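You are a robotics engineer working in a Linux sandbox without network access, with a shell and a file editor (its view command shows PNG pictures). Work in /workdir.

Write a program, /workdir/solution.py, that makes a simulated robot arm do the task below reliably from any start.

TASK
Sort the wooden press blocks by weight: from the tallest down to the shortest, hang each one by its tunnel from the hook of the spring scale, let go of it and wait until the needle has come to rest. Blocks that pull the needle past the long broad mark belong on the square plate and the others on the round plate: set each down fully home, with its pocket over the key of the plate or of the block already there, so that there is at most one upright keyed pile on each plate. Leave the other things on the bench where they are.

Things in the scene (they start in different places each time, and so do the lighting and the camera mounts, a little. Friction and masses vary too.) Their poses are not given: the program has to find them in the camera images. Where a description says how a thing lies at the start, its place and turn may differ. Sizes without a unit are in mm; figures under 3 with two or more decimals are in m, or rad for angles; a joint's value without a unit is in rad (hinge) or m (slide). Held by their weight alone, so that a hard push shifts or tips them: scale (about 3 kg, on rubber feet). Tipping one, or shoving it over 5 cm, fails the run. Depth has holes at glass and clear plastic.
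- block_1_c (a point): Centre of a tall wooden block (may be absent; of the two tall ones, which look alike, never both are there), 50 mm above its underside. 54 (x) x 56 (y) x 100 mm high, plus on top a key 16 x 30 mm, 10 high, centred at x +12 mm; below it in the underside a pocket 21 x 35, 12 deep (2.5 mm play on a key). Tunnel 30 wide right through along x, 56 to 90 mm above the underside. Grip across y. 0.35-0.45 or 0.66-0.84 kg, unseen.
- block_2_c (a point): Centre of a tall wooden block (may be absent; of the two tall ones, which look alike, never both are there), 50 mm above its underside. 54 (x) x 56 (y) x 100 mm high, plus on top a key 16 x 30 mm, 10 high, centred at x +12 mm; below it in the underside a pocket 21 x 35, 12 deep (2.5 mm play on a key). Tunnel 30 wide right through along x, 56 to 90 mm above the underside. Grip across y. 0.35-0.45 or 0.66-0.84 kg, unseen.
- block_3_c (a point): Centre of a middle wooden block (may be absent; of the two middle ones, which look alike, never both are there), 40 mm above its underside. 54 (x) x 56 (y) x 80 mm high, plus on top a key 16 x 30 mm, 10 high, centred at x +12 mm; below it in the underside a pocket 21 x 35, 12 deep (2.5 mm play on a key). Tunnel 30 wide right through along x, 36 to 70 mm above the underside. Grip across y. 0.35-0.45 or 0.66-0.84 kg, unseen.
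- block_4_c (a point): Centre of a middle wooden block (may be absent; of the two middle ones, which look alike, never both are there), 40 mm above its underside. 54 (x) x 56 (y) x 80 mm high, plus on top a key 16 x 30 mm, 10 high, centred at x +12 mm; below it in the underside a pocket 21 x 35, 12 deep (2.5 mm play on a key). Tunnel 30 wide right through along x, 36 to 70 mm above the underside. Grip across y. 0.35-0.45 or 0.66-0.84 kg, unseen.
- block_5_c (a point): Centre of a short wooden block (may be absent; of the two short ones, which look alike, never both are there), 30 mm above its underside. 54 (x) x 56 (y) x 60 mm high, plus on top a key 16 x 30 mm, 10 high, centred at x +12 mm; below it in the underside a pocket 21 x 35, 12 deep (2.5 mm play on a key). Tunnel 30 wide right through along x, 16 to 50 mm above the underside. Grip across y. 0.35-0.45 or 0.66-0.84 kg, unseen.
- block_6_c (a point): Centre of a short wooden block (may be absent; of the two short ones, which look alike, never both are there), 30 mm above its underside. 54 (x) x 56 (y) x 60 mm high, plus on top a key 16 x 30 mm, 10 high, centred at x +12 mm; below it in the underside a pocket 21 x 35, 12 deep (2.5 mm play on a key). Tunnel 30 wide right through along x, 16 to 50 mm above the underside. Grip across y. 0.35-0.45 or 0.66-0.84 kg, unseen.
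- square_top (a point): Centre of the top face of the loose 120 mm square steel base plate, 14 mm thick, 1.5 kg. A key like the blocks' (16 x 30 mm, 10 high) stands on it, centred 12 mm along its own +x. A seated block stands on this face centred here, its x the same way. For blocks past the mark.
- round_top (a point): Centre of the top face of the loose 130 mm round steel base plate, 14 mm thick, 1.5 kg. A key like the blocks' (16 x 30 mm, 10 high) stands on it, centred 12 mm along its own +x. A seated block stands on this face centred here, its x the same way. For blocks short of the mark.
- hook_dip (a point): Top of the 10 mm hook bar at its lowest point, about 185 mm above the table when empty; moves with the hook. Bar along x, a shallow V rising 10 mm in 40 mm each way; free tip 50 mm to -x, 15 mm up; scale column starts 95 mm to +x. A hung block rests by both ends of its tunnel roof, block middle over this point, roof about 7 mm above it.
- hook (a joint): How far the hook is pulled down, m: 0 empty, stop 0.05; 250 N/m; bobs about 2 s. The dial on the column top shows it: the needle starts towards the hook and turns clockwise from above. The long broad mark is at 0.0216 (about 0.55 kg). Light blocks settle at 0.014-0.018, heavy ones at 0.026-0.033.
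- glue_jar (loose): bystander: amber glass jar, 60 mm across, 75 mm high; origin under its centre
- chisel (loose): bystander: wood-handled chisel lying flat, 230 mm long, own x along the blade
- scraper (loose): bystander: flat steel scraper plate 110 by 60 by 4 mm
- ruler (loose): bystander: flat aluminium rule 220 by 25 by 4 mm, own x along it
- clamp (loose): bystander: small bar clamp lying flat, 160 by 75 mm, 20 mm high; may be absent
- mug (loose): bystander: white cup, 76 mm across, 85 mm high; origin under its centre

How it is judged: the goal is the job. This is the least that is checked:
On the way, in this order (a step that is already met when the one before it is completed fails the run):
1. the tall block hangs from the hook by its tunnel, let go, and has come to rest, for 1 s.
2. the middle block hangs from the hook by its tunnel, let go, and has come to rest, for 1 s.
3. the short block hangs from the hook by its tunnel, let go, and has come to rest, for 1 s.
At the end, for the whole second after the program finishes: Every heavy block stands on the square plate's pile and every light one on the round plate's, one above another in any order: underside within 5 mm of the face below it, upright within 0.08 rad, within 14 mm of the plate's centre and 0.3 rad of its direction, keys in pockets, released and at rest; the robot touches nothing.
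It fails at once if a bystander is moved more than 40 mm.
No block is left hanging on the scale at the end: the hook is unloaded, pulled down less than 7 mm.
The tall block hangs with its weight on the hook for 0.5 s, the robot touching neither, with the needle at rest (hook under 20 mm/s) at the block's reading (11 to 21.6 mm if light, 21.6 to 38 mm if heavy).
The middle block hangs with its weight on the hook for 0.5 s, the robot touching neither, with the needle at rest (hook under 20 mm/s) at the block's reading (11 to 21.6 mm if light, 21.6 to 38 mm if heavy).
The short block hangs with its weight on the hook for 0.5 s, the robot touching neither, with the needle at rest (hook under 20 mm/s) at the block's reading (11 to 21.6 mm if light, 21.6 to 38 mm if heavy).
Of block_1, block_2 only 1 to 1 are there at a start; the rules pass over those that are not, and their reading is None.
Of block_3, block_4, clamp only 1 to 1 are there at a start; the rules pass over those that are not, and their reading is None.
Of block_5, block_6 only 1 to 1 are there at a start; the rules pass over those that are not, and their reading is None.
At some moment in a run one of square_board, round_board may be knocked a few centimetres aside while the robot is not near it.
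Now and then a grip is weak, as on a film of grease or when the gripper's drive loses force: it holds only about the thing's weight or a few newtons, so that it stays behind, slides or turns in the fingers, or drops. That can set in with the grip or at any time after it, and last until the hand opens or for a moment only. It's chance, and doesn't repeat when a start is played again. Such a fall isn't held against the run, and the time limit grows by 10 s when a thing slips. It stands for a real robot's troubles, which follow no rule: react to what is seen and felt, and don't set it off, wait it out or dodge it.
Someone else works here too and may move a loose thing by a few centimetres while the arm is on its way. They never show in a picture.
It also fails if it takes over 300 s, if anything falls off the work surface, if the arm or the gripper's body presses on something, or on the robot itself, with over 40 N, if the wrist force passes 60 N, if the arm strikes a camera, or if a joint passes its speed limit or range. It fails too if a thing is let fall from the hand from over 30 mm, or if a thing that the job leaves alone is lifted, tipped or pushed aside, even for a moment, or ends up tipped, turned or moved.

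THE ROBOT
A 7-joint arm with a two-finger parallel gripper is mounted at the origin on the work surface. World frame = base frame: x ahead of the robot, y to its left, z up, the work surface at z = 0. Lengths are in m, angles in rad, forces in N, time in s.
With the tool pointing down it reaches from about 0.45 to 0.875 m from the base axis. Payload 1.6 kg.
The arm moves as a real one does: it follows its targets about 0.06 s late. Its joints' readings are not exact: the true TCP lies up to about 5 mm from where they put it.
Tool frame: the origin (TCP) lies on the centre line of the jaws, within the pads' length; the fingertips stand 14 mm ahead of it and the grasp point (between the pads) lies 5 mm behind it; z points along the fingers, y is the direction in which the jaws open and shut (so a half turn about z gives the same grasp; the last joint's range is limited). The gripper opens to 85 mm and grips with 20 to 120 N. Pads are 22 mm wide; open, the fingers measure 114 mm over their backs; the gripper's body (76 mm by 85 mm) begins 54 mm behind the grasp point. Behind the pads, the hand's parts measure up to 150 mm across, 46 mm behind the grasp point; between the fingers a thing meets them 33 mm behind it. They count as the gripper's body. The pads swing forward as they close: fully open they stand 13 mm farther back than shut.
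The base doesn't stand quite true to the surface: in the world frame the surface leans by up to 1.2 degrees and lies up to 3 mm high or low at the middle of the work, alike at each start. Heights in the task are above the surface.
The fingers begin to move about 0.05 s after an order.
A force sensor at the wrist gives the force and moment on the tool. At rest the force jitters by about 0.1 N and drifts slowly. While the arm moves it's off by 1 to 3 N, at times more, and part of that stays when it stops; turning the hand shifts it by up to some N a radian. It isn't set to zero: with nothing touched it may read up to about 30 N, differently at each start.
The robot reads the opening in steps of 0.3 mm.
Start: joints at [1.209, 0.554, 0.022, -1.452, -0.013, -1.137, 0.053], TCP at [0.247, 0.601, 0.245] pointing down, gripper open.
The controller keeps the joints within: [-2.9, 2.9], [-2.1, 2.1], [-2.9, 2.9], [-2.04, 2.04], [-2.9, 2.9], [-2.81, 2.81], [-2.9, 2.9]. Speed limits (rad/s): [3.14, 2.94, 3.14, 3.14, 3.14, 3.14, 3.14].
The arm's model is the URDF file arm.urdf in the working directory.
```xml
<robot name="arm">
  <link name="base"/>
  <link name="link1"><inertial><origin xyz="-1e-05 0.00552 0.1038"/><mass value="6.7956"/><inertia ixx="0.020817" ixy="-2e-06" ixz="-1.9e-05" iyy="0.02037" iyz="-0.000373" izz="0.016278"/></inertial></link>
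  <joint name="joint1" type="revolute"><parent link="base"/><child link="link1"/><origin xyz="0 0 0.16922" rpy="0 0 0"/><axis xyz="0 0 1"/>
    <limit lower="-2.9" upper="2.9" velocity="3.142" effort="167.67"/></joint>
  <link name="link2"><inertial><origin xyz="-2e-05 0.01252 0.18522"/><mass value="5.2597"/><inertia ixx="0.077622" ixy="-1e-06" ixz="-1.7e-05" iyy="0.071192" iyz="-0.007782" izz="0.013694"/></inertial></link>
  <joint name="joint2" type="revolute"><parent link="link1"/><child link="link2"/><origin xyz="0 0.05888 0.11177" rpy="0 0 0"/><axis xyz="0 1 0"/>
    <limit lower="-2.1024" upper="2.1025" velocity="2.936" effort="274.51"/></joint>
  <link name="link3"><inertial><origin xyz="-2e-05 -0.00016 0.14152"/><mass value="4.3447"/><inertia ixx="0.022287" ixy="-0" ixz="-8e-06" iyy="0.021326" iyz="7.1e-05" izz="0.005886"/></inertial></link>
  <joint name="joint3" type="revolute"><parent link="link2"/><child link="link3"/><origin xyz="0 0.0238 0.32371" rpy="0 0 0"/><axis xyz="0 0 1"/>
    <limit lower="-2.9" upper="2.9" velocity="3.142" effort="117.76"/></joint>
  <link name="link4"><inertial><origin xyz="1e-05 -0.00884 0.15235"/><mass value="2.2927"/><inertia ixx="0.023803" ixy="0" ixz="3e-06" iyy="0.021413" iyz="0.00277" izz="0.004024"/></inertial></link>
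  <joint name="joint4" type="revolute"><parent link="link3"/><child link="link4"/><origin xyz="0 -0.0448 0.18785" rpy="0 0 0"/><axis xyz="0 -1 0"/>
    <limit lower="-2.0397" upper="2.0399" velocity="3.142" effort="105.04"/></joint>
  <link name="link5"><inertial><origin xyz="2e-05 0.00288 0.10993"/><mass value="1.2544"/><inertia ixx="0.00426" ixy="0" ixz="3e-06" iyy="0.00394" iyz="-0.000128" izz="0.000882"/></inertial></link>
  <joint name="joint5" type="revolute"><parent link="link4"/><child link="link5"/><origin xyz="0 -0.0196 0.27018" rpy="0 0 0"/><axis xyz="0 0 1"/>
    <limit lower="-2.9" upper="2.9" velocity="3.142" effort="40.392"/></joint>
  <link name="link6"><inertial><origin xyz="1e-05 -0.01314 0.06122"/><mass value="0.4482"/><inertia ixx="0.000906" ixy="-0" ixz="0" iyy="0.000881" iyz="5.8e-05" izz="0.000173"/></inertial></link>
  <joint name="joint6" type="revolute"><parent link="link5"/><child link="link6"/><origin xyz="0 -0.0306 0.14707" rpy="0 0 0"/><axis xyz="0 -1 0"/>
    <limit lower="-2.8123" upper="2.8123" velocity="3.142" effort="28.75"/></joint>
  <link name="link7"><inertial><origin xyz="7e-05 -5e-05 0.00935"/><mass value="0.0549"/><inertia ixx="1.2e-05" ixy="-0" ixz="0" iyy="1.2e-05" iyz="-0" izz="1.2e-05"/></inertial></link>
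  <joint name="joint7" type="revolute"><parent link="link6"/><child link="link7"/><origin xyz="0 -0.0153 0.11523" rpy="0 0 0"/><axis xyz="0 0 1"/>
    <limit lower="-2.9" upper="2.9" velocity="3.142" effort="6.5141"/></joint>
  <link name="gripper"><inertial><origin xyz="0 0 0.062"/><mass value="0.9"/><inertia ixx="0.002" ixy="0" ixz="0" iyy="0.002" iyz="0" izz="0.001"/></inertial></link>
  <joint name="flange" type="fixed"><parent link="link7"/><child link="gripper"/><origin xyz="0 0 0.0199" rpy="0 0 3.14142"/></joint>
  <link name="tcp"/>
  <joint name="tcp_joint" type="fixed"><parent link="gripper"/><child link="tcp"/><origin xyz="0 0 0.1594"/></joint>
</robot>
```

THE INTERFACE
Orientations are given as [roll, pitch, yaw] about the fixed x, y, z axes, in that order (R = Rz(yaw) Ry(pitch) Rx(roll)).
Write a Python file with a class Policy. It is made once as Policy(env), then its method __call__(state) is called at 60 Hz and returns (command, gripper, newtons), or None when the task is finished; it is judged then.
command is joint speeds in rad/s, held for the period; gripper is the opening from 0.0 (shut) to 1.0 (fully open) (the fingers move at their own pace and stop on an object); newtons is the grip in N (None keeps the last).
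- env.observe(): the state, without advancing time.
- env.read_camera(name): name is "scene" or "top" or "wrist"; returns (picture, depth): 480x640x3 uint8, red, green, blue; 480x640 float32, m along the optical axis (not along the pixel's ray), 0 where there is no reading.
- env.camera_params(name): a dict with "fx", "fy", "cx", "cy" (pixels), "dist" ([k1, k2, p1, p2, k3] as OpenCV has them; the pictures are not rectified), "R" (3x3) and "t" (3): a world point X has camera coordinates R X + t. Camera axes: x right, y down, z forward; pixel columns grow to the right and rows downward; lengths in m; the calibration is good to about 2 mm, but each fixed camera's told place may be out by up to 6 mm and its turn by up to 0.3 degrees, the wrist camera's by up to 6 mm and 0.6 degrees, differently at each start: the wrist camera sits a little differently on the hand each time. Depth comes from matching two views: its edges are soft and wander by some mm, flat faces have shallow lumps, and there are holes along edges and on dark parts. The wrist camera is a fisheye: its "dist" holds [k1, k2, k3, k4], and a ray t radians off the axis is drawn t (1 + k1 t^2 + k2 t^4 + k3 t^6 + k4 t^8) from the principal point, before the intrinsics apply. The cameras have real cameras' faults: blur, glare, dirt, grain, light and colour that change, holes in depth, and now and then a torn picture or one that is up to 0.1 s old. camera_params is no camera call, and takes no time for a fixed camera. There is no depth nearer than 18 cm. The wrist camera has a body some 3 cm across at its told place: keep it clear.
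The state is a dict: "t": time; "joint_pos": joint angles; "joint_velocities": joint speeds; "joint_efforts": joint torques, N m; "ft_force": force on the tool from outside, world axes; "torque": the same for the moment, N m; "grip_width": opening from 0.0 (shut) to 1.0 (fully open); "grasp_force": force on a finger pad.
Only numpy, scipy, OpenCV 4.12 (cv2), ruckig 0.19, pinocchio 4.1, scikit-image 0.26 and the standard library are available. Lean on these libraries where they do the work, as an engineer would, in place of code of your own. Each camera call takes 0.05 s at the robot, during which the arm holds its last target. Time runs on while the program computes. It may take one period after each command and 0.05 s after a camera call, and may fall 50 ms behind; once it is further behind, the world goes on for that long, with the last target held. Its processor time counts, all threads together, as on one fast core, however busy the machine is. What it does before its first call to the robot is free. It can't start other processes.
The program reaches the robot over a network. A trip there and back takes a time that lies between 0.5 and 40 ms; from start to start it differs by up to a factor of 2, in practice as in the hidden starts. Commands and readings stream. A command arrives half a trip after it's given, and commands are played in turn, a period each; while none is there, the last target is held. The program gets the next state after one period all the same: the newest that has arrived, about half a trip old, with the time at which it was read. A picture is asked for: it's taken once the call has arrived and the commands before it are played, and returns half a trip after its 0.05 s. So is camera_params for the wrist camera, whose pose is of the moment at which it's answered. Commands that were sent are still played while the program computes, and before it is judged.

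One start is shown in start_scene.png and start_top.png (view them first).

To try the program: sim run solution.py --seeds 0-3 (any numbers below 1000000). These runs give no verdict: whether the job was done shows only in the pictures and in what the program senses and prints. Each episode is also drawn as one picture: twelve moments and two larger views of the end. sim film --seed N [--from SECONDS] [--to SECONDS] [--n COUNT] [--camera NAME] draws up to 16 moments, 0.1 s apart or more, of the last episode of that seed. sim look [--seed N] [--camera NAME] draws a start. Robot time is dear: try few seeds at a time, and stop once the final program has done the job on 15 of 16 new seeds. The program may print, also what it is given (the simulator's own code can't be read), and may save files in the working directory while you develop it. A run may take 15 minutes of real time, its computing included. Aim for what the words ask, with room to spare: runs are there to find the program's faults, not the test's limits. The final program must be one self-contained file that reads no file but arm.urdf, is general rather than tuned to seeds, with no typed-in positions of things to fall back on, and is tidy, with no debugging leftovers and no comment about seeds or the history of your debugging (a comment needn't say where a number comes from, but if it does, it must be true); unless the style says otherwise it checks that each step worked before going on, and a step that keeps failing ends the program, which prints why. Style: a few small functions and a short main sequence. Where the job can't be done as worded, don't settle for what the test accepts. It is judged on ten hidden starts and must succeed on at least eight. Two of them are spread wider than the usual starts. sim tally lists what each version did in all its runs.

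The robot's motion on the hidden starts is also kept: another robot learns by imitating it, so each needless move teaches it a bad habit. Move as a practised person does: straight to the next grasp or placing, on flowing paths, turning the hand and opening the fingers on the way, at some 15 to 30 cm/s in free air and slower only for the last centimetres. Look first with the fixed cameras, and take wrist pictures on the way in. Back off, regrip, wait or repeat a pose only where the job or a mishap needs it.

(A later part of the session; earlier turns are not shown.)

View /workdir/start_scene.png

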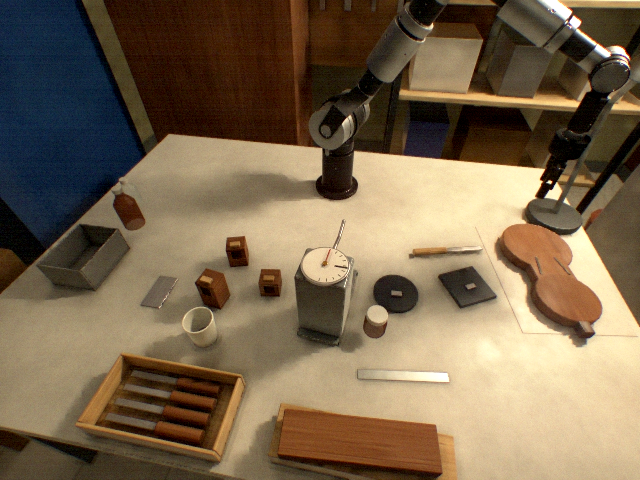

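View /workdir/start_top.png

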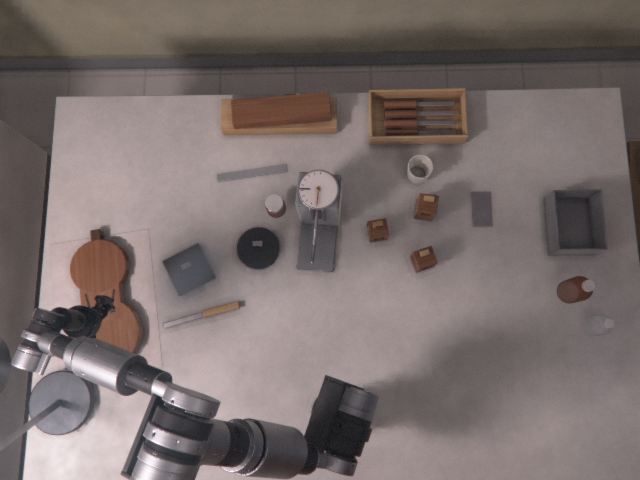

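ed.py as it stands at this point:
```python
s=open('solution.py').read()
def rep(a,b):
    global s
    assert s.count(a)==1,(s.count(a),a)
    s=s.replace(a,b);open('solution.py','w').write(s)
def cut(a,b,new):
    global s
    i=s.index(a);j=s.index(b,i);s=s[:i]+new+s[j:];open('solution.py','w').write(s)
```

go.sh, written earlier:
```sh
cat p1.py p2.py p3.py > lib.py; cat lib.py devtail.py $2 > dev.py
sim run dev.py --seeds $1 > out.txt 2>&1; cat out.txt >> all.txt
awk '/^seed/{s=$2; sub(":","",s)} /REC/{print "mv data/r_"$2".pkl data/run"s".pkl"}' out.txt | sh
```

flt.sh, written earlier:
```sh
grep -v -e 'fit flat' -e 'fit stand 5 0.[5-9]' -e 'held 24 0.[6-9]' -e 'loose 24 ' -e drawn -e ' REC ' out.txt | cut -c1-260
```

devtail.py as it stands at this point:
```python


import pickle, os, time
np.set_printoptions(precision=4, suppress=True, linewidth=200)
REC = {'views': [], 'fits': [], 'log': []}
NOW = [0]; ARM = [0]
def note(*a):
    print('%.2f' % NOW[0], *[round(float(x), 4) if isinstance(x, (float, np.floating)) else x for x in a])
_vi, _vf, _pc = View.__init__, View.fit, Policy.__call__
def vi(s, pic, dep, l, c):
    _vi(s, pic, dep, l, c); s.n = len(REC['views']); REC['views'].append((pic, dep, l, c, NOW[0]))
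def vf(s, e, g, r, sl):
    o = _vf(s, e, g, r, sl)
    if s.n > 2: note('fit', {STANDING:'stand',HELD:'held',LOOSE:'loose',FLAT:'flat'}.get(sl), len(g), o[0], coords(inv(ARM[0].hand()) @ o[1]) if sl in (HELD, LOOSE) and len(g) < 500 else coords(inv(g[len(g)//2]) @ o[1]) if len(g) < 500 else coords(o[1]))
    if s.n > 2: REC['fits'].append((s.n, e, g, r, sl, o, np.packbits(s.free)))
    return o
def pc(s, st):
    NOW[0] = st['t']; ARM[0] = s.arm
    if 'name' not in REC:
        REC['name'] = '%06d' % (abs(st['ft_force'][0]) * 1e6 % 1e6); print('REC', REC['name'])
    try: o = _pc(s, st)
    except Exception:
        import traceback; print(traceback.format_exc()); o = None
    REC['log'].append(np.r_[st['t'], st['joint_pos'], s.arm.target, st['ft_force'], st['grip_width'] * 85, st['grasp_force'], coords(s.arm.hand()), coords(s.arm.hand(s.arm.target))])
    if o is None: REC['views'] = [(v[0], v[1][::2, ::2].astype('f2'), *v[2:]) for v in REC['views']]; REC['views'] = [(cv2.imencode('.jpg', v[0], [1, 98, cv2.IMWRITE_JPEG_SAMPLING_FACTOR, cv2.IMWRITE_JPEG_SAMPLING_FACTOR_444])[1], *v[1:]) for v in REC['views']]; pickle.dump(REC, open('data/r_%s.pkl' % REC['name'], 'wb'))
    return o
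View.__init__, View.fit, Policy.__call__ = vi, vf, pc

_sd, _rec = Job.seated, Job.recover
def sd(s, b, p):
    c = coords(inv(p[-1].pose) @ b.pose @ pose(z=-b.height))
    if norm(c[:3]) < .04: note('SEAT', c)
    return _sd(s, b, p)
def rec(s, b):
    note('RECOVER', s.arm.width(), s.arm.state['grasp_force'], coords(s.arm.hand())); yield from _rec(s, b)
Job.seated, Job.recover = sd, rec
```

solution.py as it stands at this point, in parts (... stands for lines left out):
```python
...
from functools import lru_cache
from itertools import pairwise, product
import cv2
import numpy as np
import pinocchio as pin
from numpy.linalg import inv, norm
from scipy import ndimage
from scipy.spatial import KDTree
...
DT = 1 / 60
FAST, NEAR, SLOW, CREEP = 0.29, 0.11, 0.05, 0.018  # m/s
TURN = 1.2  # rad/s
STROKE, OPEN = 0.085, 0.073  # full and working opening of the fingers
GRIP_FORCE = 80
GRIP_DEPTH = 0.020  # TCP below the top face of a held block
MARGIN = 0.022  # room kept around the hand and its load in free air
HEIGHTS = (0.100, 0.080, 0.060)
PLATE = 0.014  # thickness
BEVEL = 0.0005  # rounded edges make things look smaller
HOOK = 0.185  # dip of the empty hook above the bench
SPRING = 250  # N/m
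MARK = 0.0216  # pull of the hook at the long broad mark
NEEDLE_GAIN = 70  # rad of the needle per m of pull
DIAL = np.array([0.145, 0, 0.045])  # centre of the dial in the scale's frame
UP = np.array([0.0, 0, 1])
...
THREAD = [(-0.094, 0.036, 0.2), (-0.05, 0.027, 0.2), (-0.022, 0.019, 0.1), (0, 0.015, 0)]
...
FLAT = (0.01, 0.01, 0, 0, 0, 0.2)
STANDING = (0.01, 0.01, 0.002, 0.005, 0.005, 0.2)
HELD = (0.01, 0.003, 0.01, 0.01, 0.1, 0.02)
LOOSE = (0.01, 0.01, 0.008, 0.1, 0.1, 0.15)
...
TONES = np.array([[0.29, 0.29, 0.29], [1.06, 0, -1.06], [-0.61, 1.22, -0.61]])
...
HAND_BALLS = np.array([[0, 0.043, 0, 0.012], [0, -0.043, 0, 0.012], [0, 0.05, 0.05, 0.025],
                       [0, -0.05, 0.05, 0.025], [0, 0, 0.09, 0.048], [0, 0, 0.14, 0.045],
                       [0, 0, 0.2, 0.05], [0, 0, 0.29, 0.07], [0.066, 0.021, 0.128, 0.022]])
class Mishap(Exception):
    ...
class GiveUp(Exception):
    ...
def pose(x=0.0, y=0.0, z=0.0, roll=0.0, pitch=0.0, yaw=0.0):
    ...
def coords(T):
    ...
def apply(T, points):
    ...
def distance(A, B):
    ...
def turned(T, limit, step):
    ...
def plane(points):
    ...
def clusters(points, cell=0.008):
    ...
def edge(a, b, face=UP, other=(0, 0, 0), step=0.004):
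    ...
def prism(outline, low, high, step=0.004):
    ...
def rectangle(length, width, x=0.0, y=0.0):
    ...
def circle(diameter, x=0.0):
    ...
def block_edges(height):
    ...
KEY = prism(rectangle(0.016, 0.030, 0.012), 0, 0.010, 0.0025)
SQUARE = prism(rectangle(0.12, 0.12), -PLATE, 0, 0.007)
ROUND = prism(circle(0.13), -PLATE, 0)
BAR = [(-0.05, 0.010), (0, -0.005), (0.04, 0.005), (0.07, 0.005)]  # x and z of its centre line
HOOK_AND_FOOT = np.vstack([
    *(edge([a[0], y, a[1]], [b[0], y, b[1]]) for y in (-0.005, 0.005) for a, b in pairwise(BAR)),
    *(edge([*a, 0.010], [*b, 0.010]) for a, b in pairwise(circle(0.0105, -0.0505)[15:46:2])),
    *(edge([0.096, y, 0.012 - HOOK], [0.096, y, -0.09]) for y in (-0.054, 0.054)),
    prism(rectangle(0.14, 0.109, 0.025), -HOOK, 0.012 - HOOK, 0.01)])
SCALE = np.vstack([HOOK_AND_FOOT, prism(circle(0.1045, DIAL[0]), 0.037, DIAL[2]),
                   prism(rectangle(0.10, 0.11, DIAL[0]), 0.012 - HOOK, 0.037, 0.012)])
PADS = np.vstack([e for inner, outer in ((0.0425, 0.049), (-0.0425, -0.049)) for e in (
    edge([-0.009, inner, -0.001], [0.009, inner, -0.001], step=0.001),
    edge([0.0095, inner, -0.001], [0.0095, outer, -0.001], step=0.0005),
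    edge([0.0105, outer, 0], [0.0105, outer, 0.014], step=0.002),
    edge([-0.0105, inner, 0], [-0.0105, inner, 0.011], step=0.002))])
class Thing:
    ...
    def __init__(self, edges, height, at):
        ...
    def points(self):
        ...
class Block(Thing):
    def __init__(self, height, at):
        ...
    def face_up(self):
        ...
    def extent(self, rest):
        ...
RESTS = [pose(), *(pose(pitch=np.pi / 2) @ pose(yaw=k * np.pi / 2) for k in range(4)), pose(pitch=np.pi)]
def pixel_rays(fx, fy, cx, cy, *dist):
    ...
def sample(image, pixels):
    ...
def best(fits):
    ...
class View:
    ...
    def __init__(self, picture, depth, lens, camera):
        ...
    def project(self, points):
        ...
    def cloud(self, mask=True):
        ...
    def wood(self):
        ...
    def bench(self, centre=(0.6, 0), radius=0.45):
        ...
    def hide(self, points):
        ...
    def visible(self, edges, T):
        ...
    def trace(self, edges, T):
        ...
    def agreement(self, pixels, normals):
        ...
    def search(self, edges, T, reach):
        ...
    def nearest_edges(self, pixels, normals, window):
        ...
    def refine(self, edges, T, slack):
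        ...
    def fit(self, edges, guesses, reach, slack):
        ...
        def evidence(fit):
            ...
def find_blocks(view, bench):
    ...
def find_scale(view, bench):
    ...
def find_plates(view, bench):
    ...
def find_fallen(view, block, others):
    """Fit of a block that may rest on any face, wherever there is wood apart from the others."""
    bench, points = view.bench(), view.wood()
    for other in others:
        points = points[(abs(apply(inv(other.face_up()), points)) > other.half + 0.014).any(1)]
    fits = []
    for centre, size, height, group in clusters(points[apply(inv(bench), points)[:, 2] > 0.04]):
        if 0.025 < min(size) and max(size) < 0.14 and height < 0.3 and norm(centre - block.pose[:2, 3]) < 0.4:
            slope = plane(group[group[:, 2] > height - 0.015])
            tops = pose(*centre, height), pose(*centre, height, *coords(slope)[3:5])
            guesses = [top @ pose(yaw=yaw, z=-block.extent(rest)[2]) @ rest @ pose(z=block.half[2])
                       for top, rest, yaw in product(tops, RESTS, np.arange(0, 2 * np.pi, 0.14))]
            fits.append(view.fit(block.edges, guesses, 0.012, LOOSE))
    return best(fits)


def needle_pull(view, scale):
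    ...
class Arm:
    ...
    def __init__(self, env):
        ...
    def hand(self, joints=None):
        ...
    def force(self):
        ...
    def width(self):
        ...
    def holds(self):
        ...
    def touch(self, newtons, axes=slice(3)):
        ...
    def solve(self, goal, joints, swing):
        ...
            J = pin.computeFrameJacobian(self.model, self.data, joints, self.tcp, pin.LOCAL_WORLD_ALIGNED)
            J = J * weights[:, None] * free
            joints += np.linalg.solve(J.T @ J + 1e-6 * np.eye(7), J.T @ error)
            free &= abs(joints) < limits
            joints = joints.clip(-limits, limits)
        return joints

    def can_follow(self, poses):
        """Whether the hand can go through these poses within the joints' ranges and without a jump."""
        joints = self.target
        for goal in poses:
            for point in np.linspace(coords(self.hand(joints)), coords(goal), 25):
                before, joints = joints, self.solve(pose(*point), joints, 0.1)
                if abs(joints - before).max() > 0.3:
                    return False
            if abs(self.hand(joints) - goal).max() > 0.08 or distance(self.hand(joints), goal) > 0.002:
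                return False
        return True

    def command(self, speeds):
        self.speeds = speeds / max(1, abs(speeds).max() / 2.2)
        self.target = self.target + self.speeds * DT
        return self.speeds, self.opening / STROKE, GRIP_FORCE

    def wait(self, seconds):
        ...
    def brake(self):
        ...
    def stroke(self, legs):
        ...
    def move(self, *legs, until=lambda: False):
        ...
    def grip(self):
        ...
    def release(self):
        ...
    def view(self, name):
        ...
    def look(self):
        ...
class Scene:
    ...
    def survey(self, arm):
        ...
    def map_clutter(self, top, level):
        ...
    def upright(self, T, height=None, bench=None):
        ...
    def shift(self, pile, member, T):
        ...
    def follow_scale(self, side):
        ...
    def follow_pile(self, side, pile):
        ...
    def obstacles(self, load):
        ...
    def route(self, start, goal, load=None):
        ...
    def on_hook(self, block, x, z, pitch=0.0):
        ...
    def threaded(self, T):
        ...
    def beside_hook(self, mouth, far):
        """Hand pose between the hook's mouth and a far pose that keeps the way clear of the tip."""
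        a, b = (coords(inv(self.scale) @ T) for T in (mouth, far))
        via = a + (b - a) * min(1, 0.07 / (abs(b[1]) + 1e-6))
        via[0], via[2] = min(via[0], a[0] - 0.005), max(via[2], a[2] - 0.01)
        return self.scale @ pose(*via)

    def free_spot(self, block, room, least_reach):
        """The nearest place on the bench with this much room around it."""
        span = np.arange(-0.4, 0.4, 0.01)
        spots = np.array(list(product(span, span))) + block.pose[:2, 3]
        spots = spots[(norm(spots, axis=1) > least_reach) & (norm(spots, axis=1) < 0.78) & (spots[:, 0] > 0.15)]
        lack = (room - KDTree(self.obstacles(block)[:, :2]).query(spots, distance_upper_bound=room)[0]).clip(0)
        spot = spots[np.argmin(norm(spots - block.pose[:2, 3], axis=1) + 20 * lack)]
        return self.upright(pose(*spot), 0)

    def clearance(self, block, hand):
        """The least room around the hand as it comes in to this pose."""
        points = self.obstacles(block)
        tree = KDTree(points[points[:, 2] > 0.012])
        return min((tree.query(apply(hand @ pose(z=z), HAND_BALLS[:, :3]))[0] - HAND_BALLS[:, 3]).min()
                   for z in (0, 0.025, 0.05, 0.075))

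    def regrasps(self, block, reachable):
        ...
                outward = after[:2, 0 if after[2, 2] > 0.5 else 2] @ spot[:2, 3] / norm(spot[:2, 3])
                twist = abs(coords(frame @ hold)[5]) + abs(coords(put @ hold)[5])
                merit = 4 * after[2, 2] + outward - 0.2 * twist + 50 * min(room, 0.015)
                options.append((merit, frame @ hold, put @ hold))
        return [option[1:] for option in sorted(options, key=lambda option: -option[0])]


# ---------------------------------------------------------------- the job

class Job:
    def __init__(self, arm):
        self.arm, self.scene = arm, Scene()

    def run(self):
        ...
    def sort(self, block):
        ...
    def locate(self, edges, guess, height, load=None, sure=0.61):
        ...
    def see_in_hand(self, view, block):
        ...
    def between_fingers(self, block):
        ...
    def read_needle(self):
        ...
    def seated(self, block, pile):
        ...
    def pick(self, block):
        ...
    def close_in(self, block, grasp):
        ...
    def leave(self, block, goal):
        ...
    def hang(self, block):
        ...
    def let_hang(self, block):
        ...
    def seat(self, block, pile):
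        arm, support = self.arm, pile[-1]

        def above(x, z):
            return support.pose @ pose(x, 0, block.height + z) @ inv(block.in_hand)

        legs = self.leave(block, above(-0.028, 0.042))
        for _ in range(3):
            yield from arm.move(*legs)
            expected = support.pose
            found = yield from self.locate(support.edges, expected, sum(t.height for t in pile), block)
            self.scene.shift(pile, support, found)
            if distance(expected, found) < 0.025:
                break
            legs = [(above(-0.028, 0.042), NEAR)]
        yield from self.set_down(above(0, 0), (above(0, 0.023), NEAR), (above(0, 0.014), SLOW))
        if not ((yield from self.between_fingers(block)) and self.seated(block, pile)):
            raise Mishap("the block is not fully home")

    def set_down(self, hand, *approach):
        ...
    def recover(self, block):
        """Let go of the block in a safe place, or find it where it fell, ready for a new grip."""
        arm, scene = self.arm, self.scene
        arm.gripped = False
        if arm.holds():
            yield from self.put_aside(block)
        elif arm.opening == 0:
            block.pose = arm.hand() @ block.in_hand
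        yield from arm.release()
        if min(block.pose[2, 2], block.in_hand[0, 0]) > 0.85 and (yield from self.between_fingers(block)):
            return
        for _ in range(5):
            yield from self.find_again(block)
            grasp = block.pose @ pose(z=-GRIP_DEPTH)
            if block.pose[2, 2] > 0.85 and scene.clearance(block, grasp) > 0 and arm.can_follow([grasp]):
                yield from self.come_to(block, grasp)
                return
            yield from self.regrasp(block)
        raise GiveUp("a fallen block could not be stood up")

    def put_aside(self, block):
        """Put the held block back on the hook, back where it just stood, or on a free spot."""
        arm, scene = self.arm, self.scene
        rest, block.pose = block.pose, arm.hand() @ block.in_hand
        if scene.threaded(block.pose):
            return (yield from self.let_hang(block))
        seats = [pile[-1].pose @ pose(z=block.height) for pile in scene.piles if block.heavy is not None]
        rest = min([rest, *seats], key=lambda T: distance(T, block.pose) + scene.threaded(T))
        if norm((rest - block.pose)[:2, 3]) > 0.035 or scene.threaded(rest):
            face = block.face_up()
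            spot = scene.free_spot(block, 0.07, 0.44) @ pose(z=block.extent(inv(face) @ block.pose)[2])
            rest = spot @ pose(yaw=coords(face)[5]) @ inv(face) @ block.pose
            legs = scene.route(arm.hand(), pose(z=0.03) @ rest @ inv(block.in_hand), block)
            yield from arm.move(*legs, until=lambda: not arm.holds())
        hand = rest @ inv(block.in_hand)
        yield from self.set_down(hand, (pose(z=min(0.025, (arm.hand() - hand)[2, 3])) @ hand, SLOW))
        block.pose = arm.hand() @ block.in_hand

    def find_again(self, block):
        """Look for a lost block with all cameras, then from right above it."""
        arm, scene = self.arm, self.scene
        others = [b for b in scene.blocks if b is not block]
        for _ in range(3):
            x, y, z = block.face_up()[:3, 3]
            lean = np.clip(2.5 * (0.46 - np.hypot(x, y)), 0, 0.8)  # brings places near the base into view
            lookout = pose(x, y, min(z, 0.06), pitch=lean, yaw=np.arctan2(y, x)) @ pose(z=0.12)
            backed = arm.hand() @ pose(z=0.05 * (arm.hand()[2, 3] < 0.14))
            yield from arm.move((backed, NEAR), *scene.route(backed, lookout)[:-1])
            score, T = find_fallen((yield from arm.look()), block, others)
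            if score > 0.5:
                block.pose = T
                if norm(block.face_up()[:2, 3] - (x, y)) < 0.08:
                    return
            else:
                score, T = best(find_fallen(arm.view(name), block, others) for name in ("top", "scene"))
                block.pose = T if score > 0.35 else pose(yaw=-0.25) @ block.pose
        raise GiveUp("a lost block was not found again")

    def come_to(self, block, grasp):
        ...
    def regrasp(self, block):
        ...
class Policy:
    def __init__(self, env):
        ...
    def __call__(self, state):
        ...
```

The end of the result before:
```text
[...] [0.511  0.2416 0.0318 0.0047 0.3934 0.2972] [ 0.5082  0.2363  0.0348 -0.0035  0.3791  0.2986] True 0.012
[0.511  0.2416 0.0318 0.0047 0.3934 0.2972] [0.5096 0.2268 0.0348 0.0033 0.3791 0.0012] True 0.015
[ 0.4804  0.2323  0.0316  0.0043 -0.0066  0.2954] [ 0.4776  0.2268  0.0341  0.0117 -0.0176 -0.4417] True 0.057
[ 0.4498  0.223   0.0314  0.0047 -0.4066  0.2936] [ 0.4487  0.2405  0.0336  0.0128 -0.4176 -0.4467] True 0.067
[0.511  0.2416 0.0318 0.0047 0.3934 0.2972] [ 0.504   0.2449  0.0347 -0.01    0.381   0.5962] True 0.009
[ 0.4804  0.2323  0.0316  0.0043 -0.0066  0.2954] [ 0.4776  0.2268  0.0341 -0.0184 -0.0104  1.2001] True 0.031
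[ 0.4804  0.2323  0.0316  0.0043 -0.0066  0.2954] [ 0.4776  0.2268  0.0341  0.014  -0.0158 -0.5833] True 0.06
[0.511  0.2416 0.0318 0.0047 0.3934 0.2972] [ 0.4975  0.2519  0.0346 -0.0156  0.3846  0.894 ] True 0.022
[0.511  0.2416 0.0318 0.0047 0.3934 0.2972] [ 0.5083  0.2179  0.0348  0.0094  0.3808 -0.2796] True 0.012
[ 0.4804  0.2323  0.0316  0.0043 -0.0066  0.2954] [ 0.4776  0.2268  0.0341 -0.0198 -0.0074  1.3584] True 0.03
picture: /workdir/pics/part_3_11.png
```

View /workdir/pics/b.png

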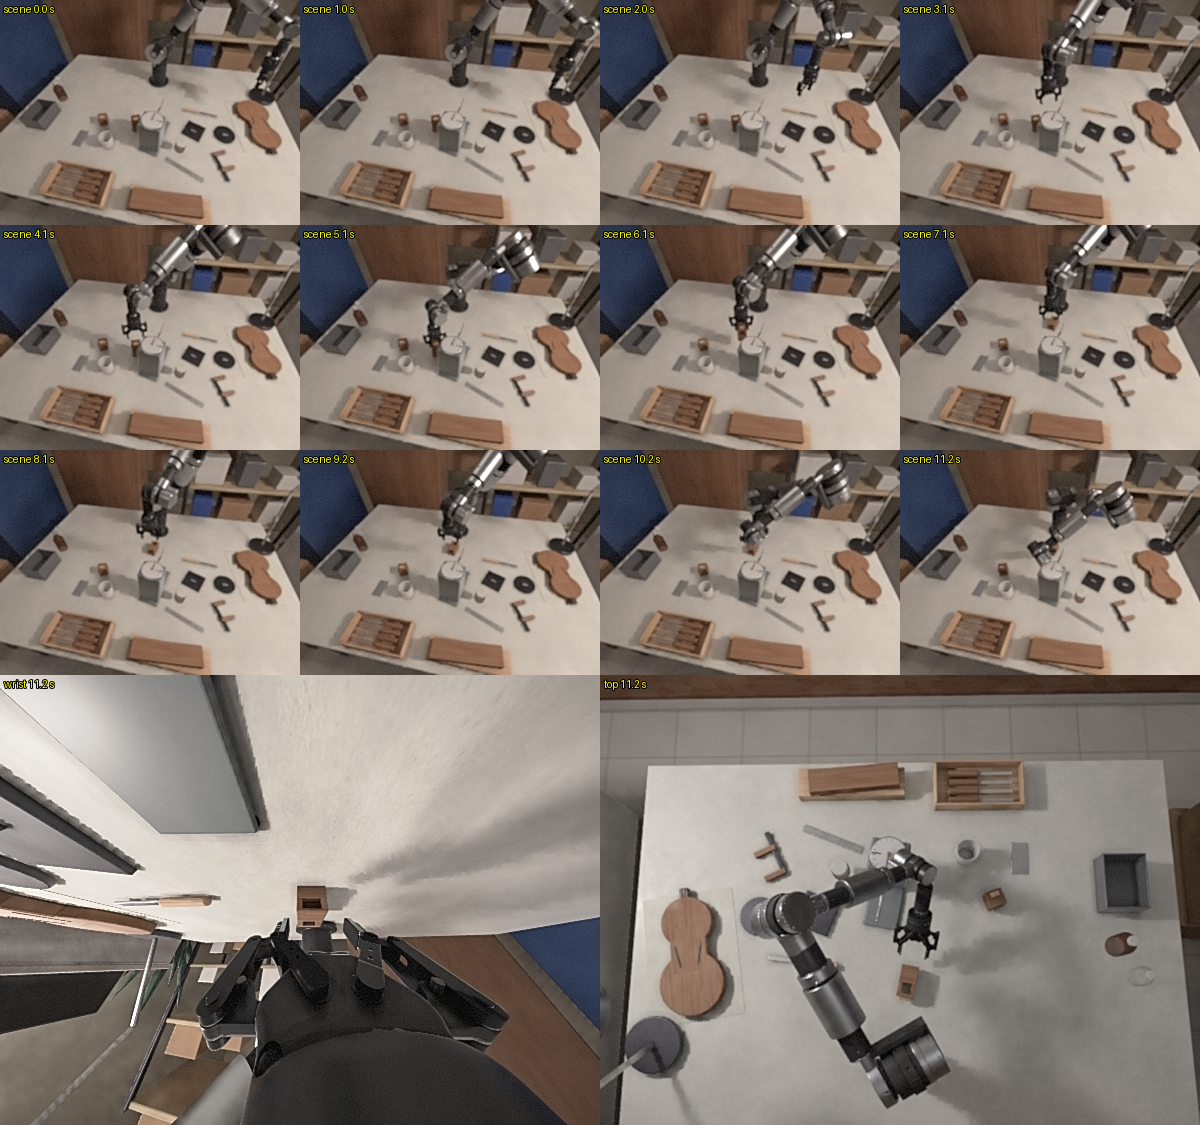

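```bash
cd /workdir; python3 - <<'E'
from ed import *
cut("    def can_follow","    def command",'''    def can_follow(self, poses, obstacles):
        """Whether the hand can go through these poses without a jump and with the forearm clear."""
        joints = self.target
        for goal in poses:
            start, end = coords(self.hand(joints)), coords(goal)
            for point in np.linspace(start, end, 3 + int(50 * norm((end - start) * [1, 1, 1, 0.3, 0.3, 0.3]))):
                before, joints = joints, self.solve(pose(*point), joints, 0.1)
                forearm = np.linspace(self.data.oMi[4].translation, self.data.oMi[6].translation, 9)
                if abs(joints - before).max() > 0.3 or obstacles.query(forearm)[0].min() < 0.085:
                    return False
            if abs(self.hand(joints) - goal).max() > 0.08 or distance(self.hand(joints), goal) > 0.002:
                return False
        return True

''')
cut("    def clearance","# ---------------------------------------------------------------- the job",'''    def standing(self, block):
        """Search tree of whatever stands up from the bench, apart from the block."""
        points = self.obstacles(block)
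        return KDTree(points[points[:, 2] > 0.012])

    def regrasps(self, block, reachable):
        """Pairs of hand poses that take a fallen block and set it down better, best first."""
        face, spot, obstacles, options = block.face_up(), self.free_spot(block, 0.16), self.standing(block), []
        for quarter, lean, flip in product(range(4), (0.8, 0.6, 0.3, 0), (0, np.pi)):
            frame = face @ pose(yaw=quarter * np.pi / 2)
            x, y, z = block.extent(inv(frame) @ block.pose)
            hold = pose(x - 0.018 if lean else 0, 0, z - 0.018, pitch=lean) @ pose(yaw=flip)
            room = clearance(frame @ hold, obstacles)
            if y > 0.031 or room < 0 or not reachable(frame @ hold):
                continue
            for tip, yaw in product({False, lean > 0.5}, np.arange(0, 2 * np.pi, 0.3)):
                put = spot @ (pose(z=x, pitch=-np.pi / 2, yaw=yaw) if tip else pose(z=z, yaw=yaw))
                after, least = put @ inv(frame) @ block.pose, min(room, clearance(put @ hold, obstacles))
                outward = after[:2, 0 if after[2, 2] > 0.5 else 2] @ spot[:2, 3] / norm(spot[:2, 3])
                twist = abs(coords(frame @ hold)[5]) + abs(coords(put @ hold)[5])
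                if least > 0 and (abs(after - block.pose).max() > 0.5 or distance(after, block.pose) > 0.08):
                    merit = 4 * after[2, 2] + outward - 0.2 * twist + 50 * min(least, 0.015)
                    options.append((merit, frame @ hold, put @ hold))
        return [option[1:] for option in sorted(options, key=lambda option: -option[0])]


def clearance(hand, obstacles):
    """The least room around the hand as it comes in to this pose."""
    centres = np.array([apply(hand @ pose(z=z), HAND_BALLS[:, :3]) for z in (0, 0.025, 0.05, 0.075)])
    return (np.minimum(obstacles.query(centres)[0], centres[..., 2]) - HAND_BALLS[:, 3]).min()


''')
rep("def free_spot(self, block, room, least_reach)","def free_spot(self, block, room)")
rep("> least_reach)","> 0.43)")
rep("scene.free_spot(block, 0.07, 0.44)","scene.free_spot(block, 0.07)")
cut("            grasp = block.pose @ pose(z=-GRIP_DEPTH)\n            if block.pose[2, 2]","            yield from self.regrasp",'''            grasp, obstacles = block.pose @ pose(z=-GRIP_DEPTH), scene.standing(block)
            if block.pose[2, 2] > 0.85 and clearance(grasp, obstacles) > 0 and arm.can_follow([grasp], obstacles):
                yield from self.come_to(block, grasp)
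                return
''')
cut("            if score > 0.5:\n                block.pose = T","class Policy",'''            if score > 0.55:
                block.pose = T
                return
            score, T = best(find_fallen(arm.view(name), block, others) for name in ("top", "scene"))
            block.pose = T if score > 0.4 else pose(yaw=-0.25) @ block.pose
        raise GiveUp("a lost block was not found again")

    def come_to(self, block, grasp):
        """Bring the open fingers around a fallen block, with a close look on the way in."""
        arm, block.in_hand = self.arm, inv(grasp) @ block.pose
        yield from arm.move(*self.scene.route(arm.hand(), grasp @ pose(z=0.06)))
        guesses = [pose(z=z) @ block.pose for z in (-0.008, -0.004, 0, 0.004, 0.008)]
        score, T = (yield from arm.look()).fit(block.edges, guesses, 0.025, LOOSE)
        if score > 0.45:
            block.pose = T
        grasp = block.pose @ inv(block.in_hand)
        if (yield from arm.move((grasp @ pose(z=0.045), SLOW), (grasp, SLOW), until=arm.touch(8))):
            raise Mishap("the fingers met something on the way in")

    def regrasp(self, block):
        """Take a fallen block to a free spot, turning it a step nearer to upright."""
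        arm, scene, obstacles, up = self.arm, self.scene, self.scene.standing(block), pose(z=0.06)
        for take, put in scene.regrasps(block, lambda T: arm.can_follow([up @ T, T], obstacles))[:150]:
            block.in_hand = inv(take) @ block.pose
            legs = [(pose(z=0.01) @ take, SLOW), *scene.route(take @ up, up @ put, block)]
            if arm.can_follow([up @ take, *(leg[0] for leg in legs), put], obstacles):
                break
        else:
            raise GiveUp("a fallen block lies where the hand cannot take it")
        yield from self.come_to(block, take)
        yield from arm.grip()
        yield from arm.move(*legs[1:])
        yield from arm.wait(0.2)
        yield from self.set_down(put, (pose(z=0.012) @ put, SLOW))
        block.pose = put @ block.in_hand


''')
rep('''            legs = [(pose(z=0.01) @ take, SLOW), *scene.route(take @ up, up @ put, block)]
            if arm.can_follow([up @ take, *(leg[0] for leg in legs), put], obstacles):
''','''            lifted = pose(z=0.03) @ take
            legs = [(lifted, NEAR), *scene.route(scene.from_under_hook(lifted), up @ put, block)]
            if arm.can_follow([up @ take, *(leg[0] for leg in legs), put], obstacles):
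''')
rep("arm.move(*legs[1:])","arm.move(*legs)")
rep("    def free_spot(",'''    def from_under_hook(self, hand):
        """The hand pose, drawn out sideways if what it holds could not rise past the hook."""
        (x, y, _), (_, side, _) = apply(inv(self.scale) @ hand, np.outer([0, 0.15], UP))
        shift = np.copysign(0.1, side) - y if -0.14 < x < 0.1 and abs(y) < 0.1 else 0
        return pose(*shift * self.scale[:3, 1]) @ hand

    def free_spot(''')
rep("for top, rest, yaw in product(tops, RESTS, np.arange(0, 2 * np.pi, 0.14))]","for top, rest, yaw in product(tops, rests, np.arange(0, 2 * np.pi, 0.14))]")
rep("            guesses = [top @","            rests = [rest for rest in RESTS if 2 * block.extent(rest)[2] < height + 0.025]\n            guesses = [top @")
rep("        yield from arm.move(*self.scene.route(arm.hand(), grasp @ pose(z=0.06)))\n","        far = grasp @ pose(z=0.1 if grasp[2, 2] < 0.9 else 0.06)\n        yield from arm.move(*self.scene.route(arm.hand(), self.scene.from_under_hook(far)), (grasp @ pose(z=0.06), NEAR))\n")
rep("        far = grasp @ pose(z=0.1 if grasp[2, 2] < 0.9 else 0.06)\n        yield from arm.move(*self.scene.route(arm.hand(), self.scene.from_under_hook(far)), (grasp @ pose(z=0.06), NEAR))\n","        before = grasp @ pose(z=0.06)\n        yield from arm.move(*self.scene.route(arm.hand(), self.scene.from_under_hook(before)), (before, NEAR))\n")
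rep("if -0.14 < x < 0.1 and abs(y) < 0.1 else 0","if -0.14 < x < 0.1 and abs(y) < 0.1 and z < -0.01 else 0")
rep("(x, y, _), (_, side, _)","(x, y, z), (_, side, _)")
E
sed -i 's/len(g) < 500/len(g) < 300/g' devtail.py
time sh go.sh 10-12,14-16 inj.py; sh flt.sh
```

```text
seed 10: ran (65.73 s, 3.51 s of it while the program computed)
  peaks (forces smoothed over 0.04 s; joint_speed as a share of its limit): {'wrist_N': 14.24, 'joint_speed': 0.69}; upsets: ['square_board knocked at 17.9 s']
  printed:
    needle at 12.3 mm
    11.27 INJECT 12.7732
    100 mm block: the grip gave way
    12.97 RECOVER 0.0613 0.0 [ 0.4303  0.0001  0.1894  0.0167  0.0703 -0.2107]
    13.27 fit loose 240 0.3232 [-0.0025 -0.0023 -0.0017  0.0119  0.3036  0.1507]
    13.60 fit loose 240 0.3128 [-0.0074 -0.0021 -0.0068  0.0454  0.3427  0.1827]
    14.88 fit loose 360 0.7059 [ 0.2755 -0.0191  0.0189 -1.8387 -1.5317  2.5212]
    18.75 fit loose 5 0.7681 [ 0.0755  0.0018 -0.093   3.1054 -1.2443  0.0304]
    27.10 fit loose 360 0.8193 [ 0.2169 -0.4037  0.0182 -0.764  -1.5395 -2.5065]
    29.50 fit loose 5 0.8691 [ 0.0163 -0.0007 -0.0591 -0.0084 -0.7723  3.1264]
    40.03 fit loose 540 0.8277 [ 0.1786 -0.4136  0.0902  0.0133 -0.0159  0.1484]
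    42.39 fit loose 5 0.8407 [-0.0006 -0.0003 -0.0395 -0.0236 -0.004   0.0011]
    48.79 SEAT [-0.0001  0.0005  0.0002  0.0032 -0.0096  0.0101]
    needle at 13.4 mm
    58.97 fit loose 240 0.7257 [-0.0001  0.0001  0.0187 -0.0256  0.0173  0.0051]
    63.62 SEAT [ 0.0007 -0.0001 -0.002   0.0015 -0.0176  0.0035]
seed 11: ran (64.87 s, 3.21 s of it while the program computed)
  peaks (forces smoothed over 0.04 s; joint_speed as a share of its limit): {'wrist_N': 11.7, 'joint_speed': 0.69}; upsets: ['round_board knocked at 25.6 s']
  printed:
    5.16 INJECT 6.2393
    100 mm block: the grip gave way
    6.43 RECOVER 0.0613 0.0 [ 0.3828  0.0005  0.1931 -0.0006  0.0431  0.1706]
    6.73 fit loose 240 0.11 [-0.0027  0.0034  0.0095 -0.0383  0.3155 -0.0646]
    7.12 fit loose 240 0.1388 [-0.0072  0.0062 -0.0134  0.0083  0.419  -0.0489]
    8.36 fit loose 360 0.7471 [ 0.1962  0.015   0.0226 -1.5651  0.0062  1.3115]
    10.35 fit loose 5 0.6281 [-0.0638 -0.0008 -0.1209 -2.1705 -0.0552  1.6068]
    18.68 fit loose 360 0.7168 [ 0.2573 -0.3648  0.0188 -1.2501 -1.5516  2.1858]
    21.69 fit loose 5 0.8578 [ 0.0176 -0.0002 -0.0554 -0.0094 -0.7753 -3.1397]
    30.86 fit loose 540 0.7671 [ 0.2576 -0.366   0.0923 -0.0067 -0.0111  0.1723]
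    33.02 fit loose 5 0.8426 [-0.     -0.0007 -0.0391 -0.0169 -0.0059 -0.0115]
    needle at 24.6 mm
    46.69 SEAT [ 0.0001 -0.0003  0.0007 -0.0055  0.0093  0.011 ]
    needle at 11.1 mm
    62.79 SEAT [-0.0001 -0.0004  0.0014 -0.0088  0.0097  0.0067]
seed 12: ran (81.13 s, 3.17 s of it while the program computed)
  peaks (forces smoothed over 0.04 s; joint_speed as a share of its limit): {'wrist_N': 12.18, 'joint_speed': 0.7}; upsets: ['square_board knocked at 16.7 s']
  printed:
    needle at 15.7 mm
    13.15 INJECT 14.263
    100 mm block: the grip gave way
    14.37 RECOVER 0.0603 0.0 [ 0.5234  0.1106  0.209  -0.0051  0.1777 -0.131 ]
    14.75 fit loose 240 0.1829 [ 0.0092  0.0082  0.0153  0.002   0.4123 -0.0066]
    15.16 fit loose 240 0.2026 [0.0081 0.0074 0.012  0.0033 0.3892 0.0005]
    16.57 fit loose 360 0.6915 [ 0.5481  0.1185  0.0424  1.5321 -0.012  -1.8711]
    19.32 fit loose 5 0.6706 [-0.0155  0.0002 -0.0601  0.9074  0.0472 -1.6124]
    28.47 fit loose 360 0.9052 [ 0.3678 -0.2461  0.0214 -2.6363 -1.5581 -2.9503]
    30.93 fit loose 5 0.8308 [-0.0215 -0.0003 -0.0564 -0.0162 -0.9608  0.0197]
    39.01 fit loose 540 0.8307 [ 0.3386 -0.2782  0.094   0.003  -0.0166 -0.4361]
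    40.46 fit loose 5 0.8513 [ 0.     -0.0003 -0.04   -0.0004 -0.0021 -0.0018]
    46.31 SEAT [ 0.0001  0.0007  0.0011  0.0064 -0.01   -0.0024]
    52.60 fit held 240 0.7288 [ 0.0007 -0.0002  0.0203  0.0026  0.0152  0.0083]
    needle at 28.3 mm
    56.82 fit loose 240 0.6939 [ 0.0001 -0.0004  0.0185 -0.0041  0.0147  0.0059]
    62.33 SEAT [ 0.0003  0.0004  0.0011  0.0086 -0.01    0.0015]
    69.15 fit held 240 0.6823 [-0.0003 -0.0001  0.0195 -0.0018  0.0061  0.0034]
    needle at 30.6 mm
    73.38 fit loose 240 0.7166 [-0.0008 -0.0003  0.017  -0.0002 -0.0035  0.0064]
    79.00 SEAT [ 0.001   0.0006 -0.0017  0.0129 -0.0151 -0.0008]
seed 14: ran (77.04 s, 3.74 s of it while the program computed)
  peaks (forces smoothed over 0.04 s; joint_speed as a share of its limit): {'wrist_N': 11.36, 'joint_speed': 0.69}; upsets: ['round_board knocked at 52.5 s']
  printed:
    needle at 14.6 mm
    11.45 fit loose 240 0.6892 [-0.001   0.      0.0165 -0.0117 -0.0015 -0.0123]
    16.85 SEAT [ 0.0006 -0.0004  0.001   0.0037 -0.003   0.0078]
    21.32 INJECT 22.4845
    80 mm block: the grip gave way
    22.65 RECOVER 0.0613 0.0 [ 0.4746 -0.1485  0.1928  0.0012  0.1071  0.0782]
    22.98 fit loose 240 0.1034 [-0.0034  0.0007 -0.0079  0.007   0.2288 -0.0733]
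    23.38 fit loose 240 0.1079 [-0.0029  0.0009 -0.0056  0.0063  0.2199 -0.0768]
    24.75 fit loose 360 0.7404 [ 0.5704 -0.12    0.0273  0.0532 -1.5092  3.0431]
    26.77 fit loose 5 0.6707 [ 0.0377 -0.0025 -0.0718 -2.6776 -1.5293 -0.47  ]
    34.23 fit loose 360 0.7398 [ 0.3335 -0.3721  0.0207  0.8942  1.5418  0.3025]
    36.23 fit loose 5 0.7409 [ 0.0171  0.0016 -0.0606  0.003   0.772   0.001 ]
    44.96 fit loose 540 0.724 [ 0.2912 -0.3632  0.074   0.0062 -0.0214  0.2964]
    47.10 fit loose 5 0.8786 [-0.0009  0.0005 -0.0407 -0.0134 -0.0004 -0.012 ]
    needle at 24.9 mm
    55.31 fit loose 240 0.6702 [-0.0001 -0.0003  0.0193 -0.0035  0.0105  0.0054]
    58.39 fit held 240 0.7029 [ 0.0004 -0.0001  0.0198  0.0032  0.0057  0.005 ]
    60.42 fit loose 240 0.6821 [-0.0004  0.0001  0.02    0.0062 -0.0019  0.0125]
    60.42 SEAT [-0.      0.0005  0.0009  0.0027 -0.0088  0.0082]
    needle at 15.4 mm
    69.22 fit loose 240 0.6509 [-0.0006 -0.0001  0.0164 -0.0058  0.0209  0.0037]
    72.76 fit held 240 0.6509 [ 0.0001 -0.0001  0.0172 -0.0008  0.0236 -0.002 ]
    74.78 SEAT [ 0.0007  0.0003 -0.0013  0.0074 -0.0076  0.0017]
seed 15: ran (101.45 s, 6.82 s of it while the program computed)
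  peaks (forces smoothed over 0.04 s; joint_speed as a share of its limit): {'wrist_N': 9.93, 'joint_speed': 0.7}; upsets: ['round_board knocked at 37.6 s']
  printed:
    5.50 INJECT 6.6165
    100 mm block: the grip gave way
    6.85 RECOVER 0.0613 0.0 [ 0.3551 -0.0195  0.1958  0.0124  0.1089 -0.1305]
    7.12 fit loose 240 0.2071 [ 0.0056 -0.006   0.0236  0.0157  0.2202  0.0362]
    7.59 fit loose 240 0.2055 [ 0.0054 -0.0058  0.0228  0.0166  0.2189  0.0354]
    8.82 fit loose 360 0.7525 [ 0.2165  0.0542  0.0186  2.0942 -1.5451 -2.7759]
    10.75 fit loose 5 0.6785 [-0.0509 -0.0014 -0.1273 -3.1327 -0.7779  3.1264]
    100 mm block: the grip gave way
    12.68 RECOVER 0.0551 46.0984 [ 0.2793  0.0028  0.0282  0.0228  0.7913 -0.6662]
    15.28 fit loose 360 0.6795 [ 0.2166  0.0528  0.0174  2.0571 -1.5422 -2.7535]
    16.95 fit loose 5 0.681 [-0.0516  0.0003 -0.1273 -3.1239 -0.7735  3.1235]
    26.30 fit loose 360 0.8453 [ 0.4617  0.4786  0.0188 -2.9232  1.5311 -1.8077]
    28.12 fit loose 5 0.5521 [ 0.0167  0.0016 -0.0562 -0.0093  0.7711  0.0068]
    36.46 fit loose 540 0.8703 [ 0.5778  0.52    0.0969  0.0029  0.0106 -2.5411]
    39.33 fit loose 5 0.8461 [-0.0157 -0.0005 -0.0462 -0.284  -0.0028  1.5699]
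    48.77 fit loose 540 0.9028 [ 0.5768  0.5176  0.0973 -0.0058 -0.006   0.9955]
    50.25 fit loose 5 0.8718 [ 0.0007 -0.0008 -0.0394 -0.0014  0.0023  0.002 ]
    needle at 20.0 mm
    58.58 fit loose 240 0.6338 [ 0.0006  0.0005  0.018  -0.0192  0.01    0.0105]
    63.88 SEAT [ 0.0004 -0.0003  0.001   0.0042  0.0018 -0.0026]
    70.96 fit stand 5 0.1912 [ 0.0016 -0.023   0.0003  0.0008  0.0015  0.1348]
    70.96 fit stand 13 0.6056 [ 0.0063 -0.0412  0.0018  0.0053  0.0014  0.2586]
    needle at 33.4 mm
    76.38 fit loose 240 0.6306 [-0.      0.0007  0.0206 -0.0401  0.0097  0.0055]
    79.49 fit held 240 0.6521 [ 0.0003 -0.0002  0.0202 -0.0099  0.0071 -0.002 ]
    81.53 fit loose 240 0.6704 [ 0.0003 -0.0001  0.0204 -0.0103  0.0125  0.0043]
    81.53 SEAT [ 0.0001 -0.0003  0.0011 -0.0005  0.0038  0.0057]
    88.72 fit stand 5 0.1884 [ 0.0221  0.003  -0.0003 -0.0011 -0.001  -0.0444]
    88.72 fit stand 13 0.5829 [ 0.0005 -0.0446 -0.0002  0.0037  0.0058  0.3059]
    needle at 18.6 mm
    93.88 fit loose 240 0.6425 [ 0.0007  0.001   0.0222 -0.0469  0.0373  0.0072]
    97.16 fit held 24 0.484 [ 0.0008 -0.0006  0.0214 -0.0037  0.0352 -0.0039]
    97.16 fit held 240 0.4881 [ 0.0008 -0.0005  0.0215 -0.0044  0.0399 -0.005 ]
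    99.15 fit loose 240 0.6664 [ 0.0012 -0.0006  0.0213 -0.0021  0.0545  0.003 ]
    99.15 SEAT [ 0.     -0.0001 -0.0001  0.0024  0.0126  0.0078]
seed 16: ran (68.64 s, 3.86 s of it while the program computed)
  peaks (forces smoothed over 0.04 s; joint_speed as a share of its limit): {'wrist_N': 12.55, 'joint_speed': 0.69}; upsets: ['block_1 was moved 20 mm at 3.7 s']
  printed:
    needle at 34.3 mm
    12.86 fit loose 240 0.7258 [-0.0002  0.      0.0158 -0.0063  0.0097  0.0033]
    18.31 SEAT [ 0.0007 -0.0002  0.0007 -0.0001 -0.0083  0.004 ]
    needle at 18.0 mm
    28.54 fit loose 240 0.6677 [ 0.0008  0.0001  0.0173 -0.0234  0.0476  0.0102]
    29.12 INJECT 30.2739
    80 mm block: the grip gave way
    30.40 RECOVER 0.0609 0.0 [ 0.4821  0.0487  0.2093  0.0238  0.13   -0.0633]
    30.77 fit loose 240 0.3378 [ 0.0065  0.0078  0.0186 -0.0076  0.2953  0.119 ]
    31.15 fit loose 240 0.3743 [0.0051 0.0021 0.0222 0.0211 0.3308 0.0119]
    32.42 fit loose 360 0.7575 [ 0.3757  0.1153  0.021   2.5149 -1.55    2.1734]
    35.09 fit loose 5 0.8038 [-0.0201  0.0006 -0.0582 -0.0034 -0.9692 -0.0021]
    43.33 fit loose 540 0.8005 [ 0.3276 -0.2873  0.0744 -0.0064 -0.0059 -0.4497]
    44.65 fit loose 5 0.8474 [-0.     -0.0004 -0.0404 -0.003  -0.0032  0.0019]
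    50.77 fit loose 240 0.7284 [-0.0003  0.0003  0.0195  0.003  -0.0211  0.0083]
    50.77 SEAT [ 0.0006 -0.0006  0.001  -0.0046 -0.0032  0.0067]
    56.46 fit stand 5 0.2585 [ 0.0036 -0.0242 -0.      0.0012  0.0006  0.1694]
    56.46 fit stand 13 0.5649 [ 0.0077 -0.0362  0.0004  0.0043 -0.0002  0.297 ]
    needle at 17.7 mm
    61.62 fit loose 240 0.6862 [-0.0004  0.0007  0.0172 -0.0797  0.0117  0.0004]
    66.53 SEAT [-0.0009 -0.0008 -0.0007 -0.0063  0.0077  0.0106]
6 run

real	7m17.146s
user	0m0.088s
sys	0m0.034s
```

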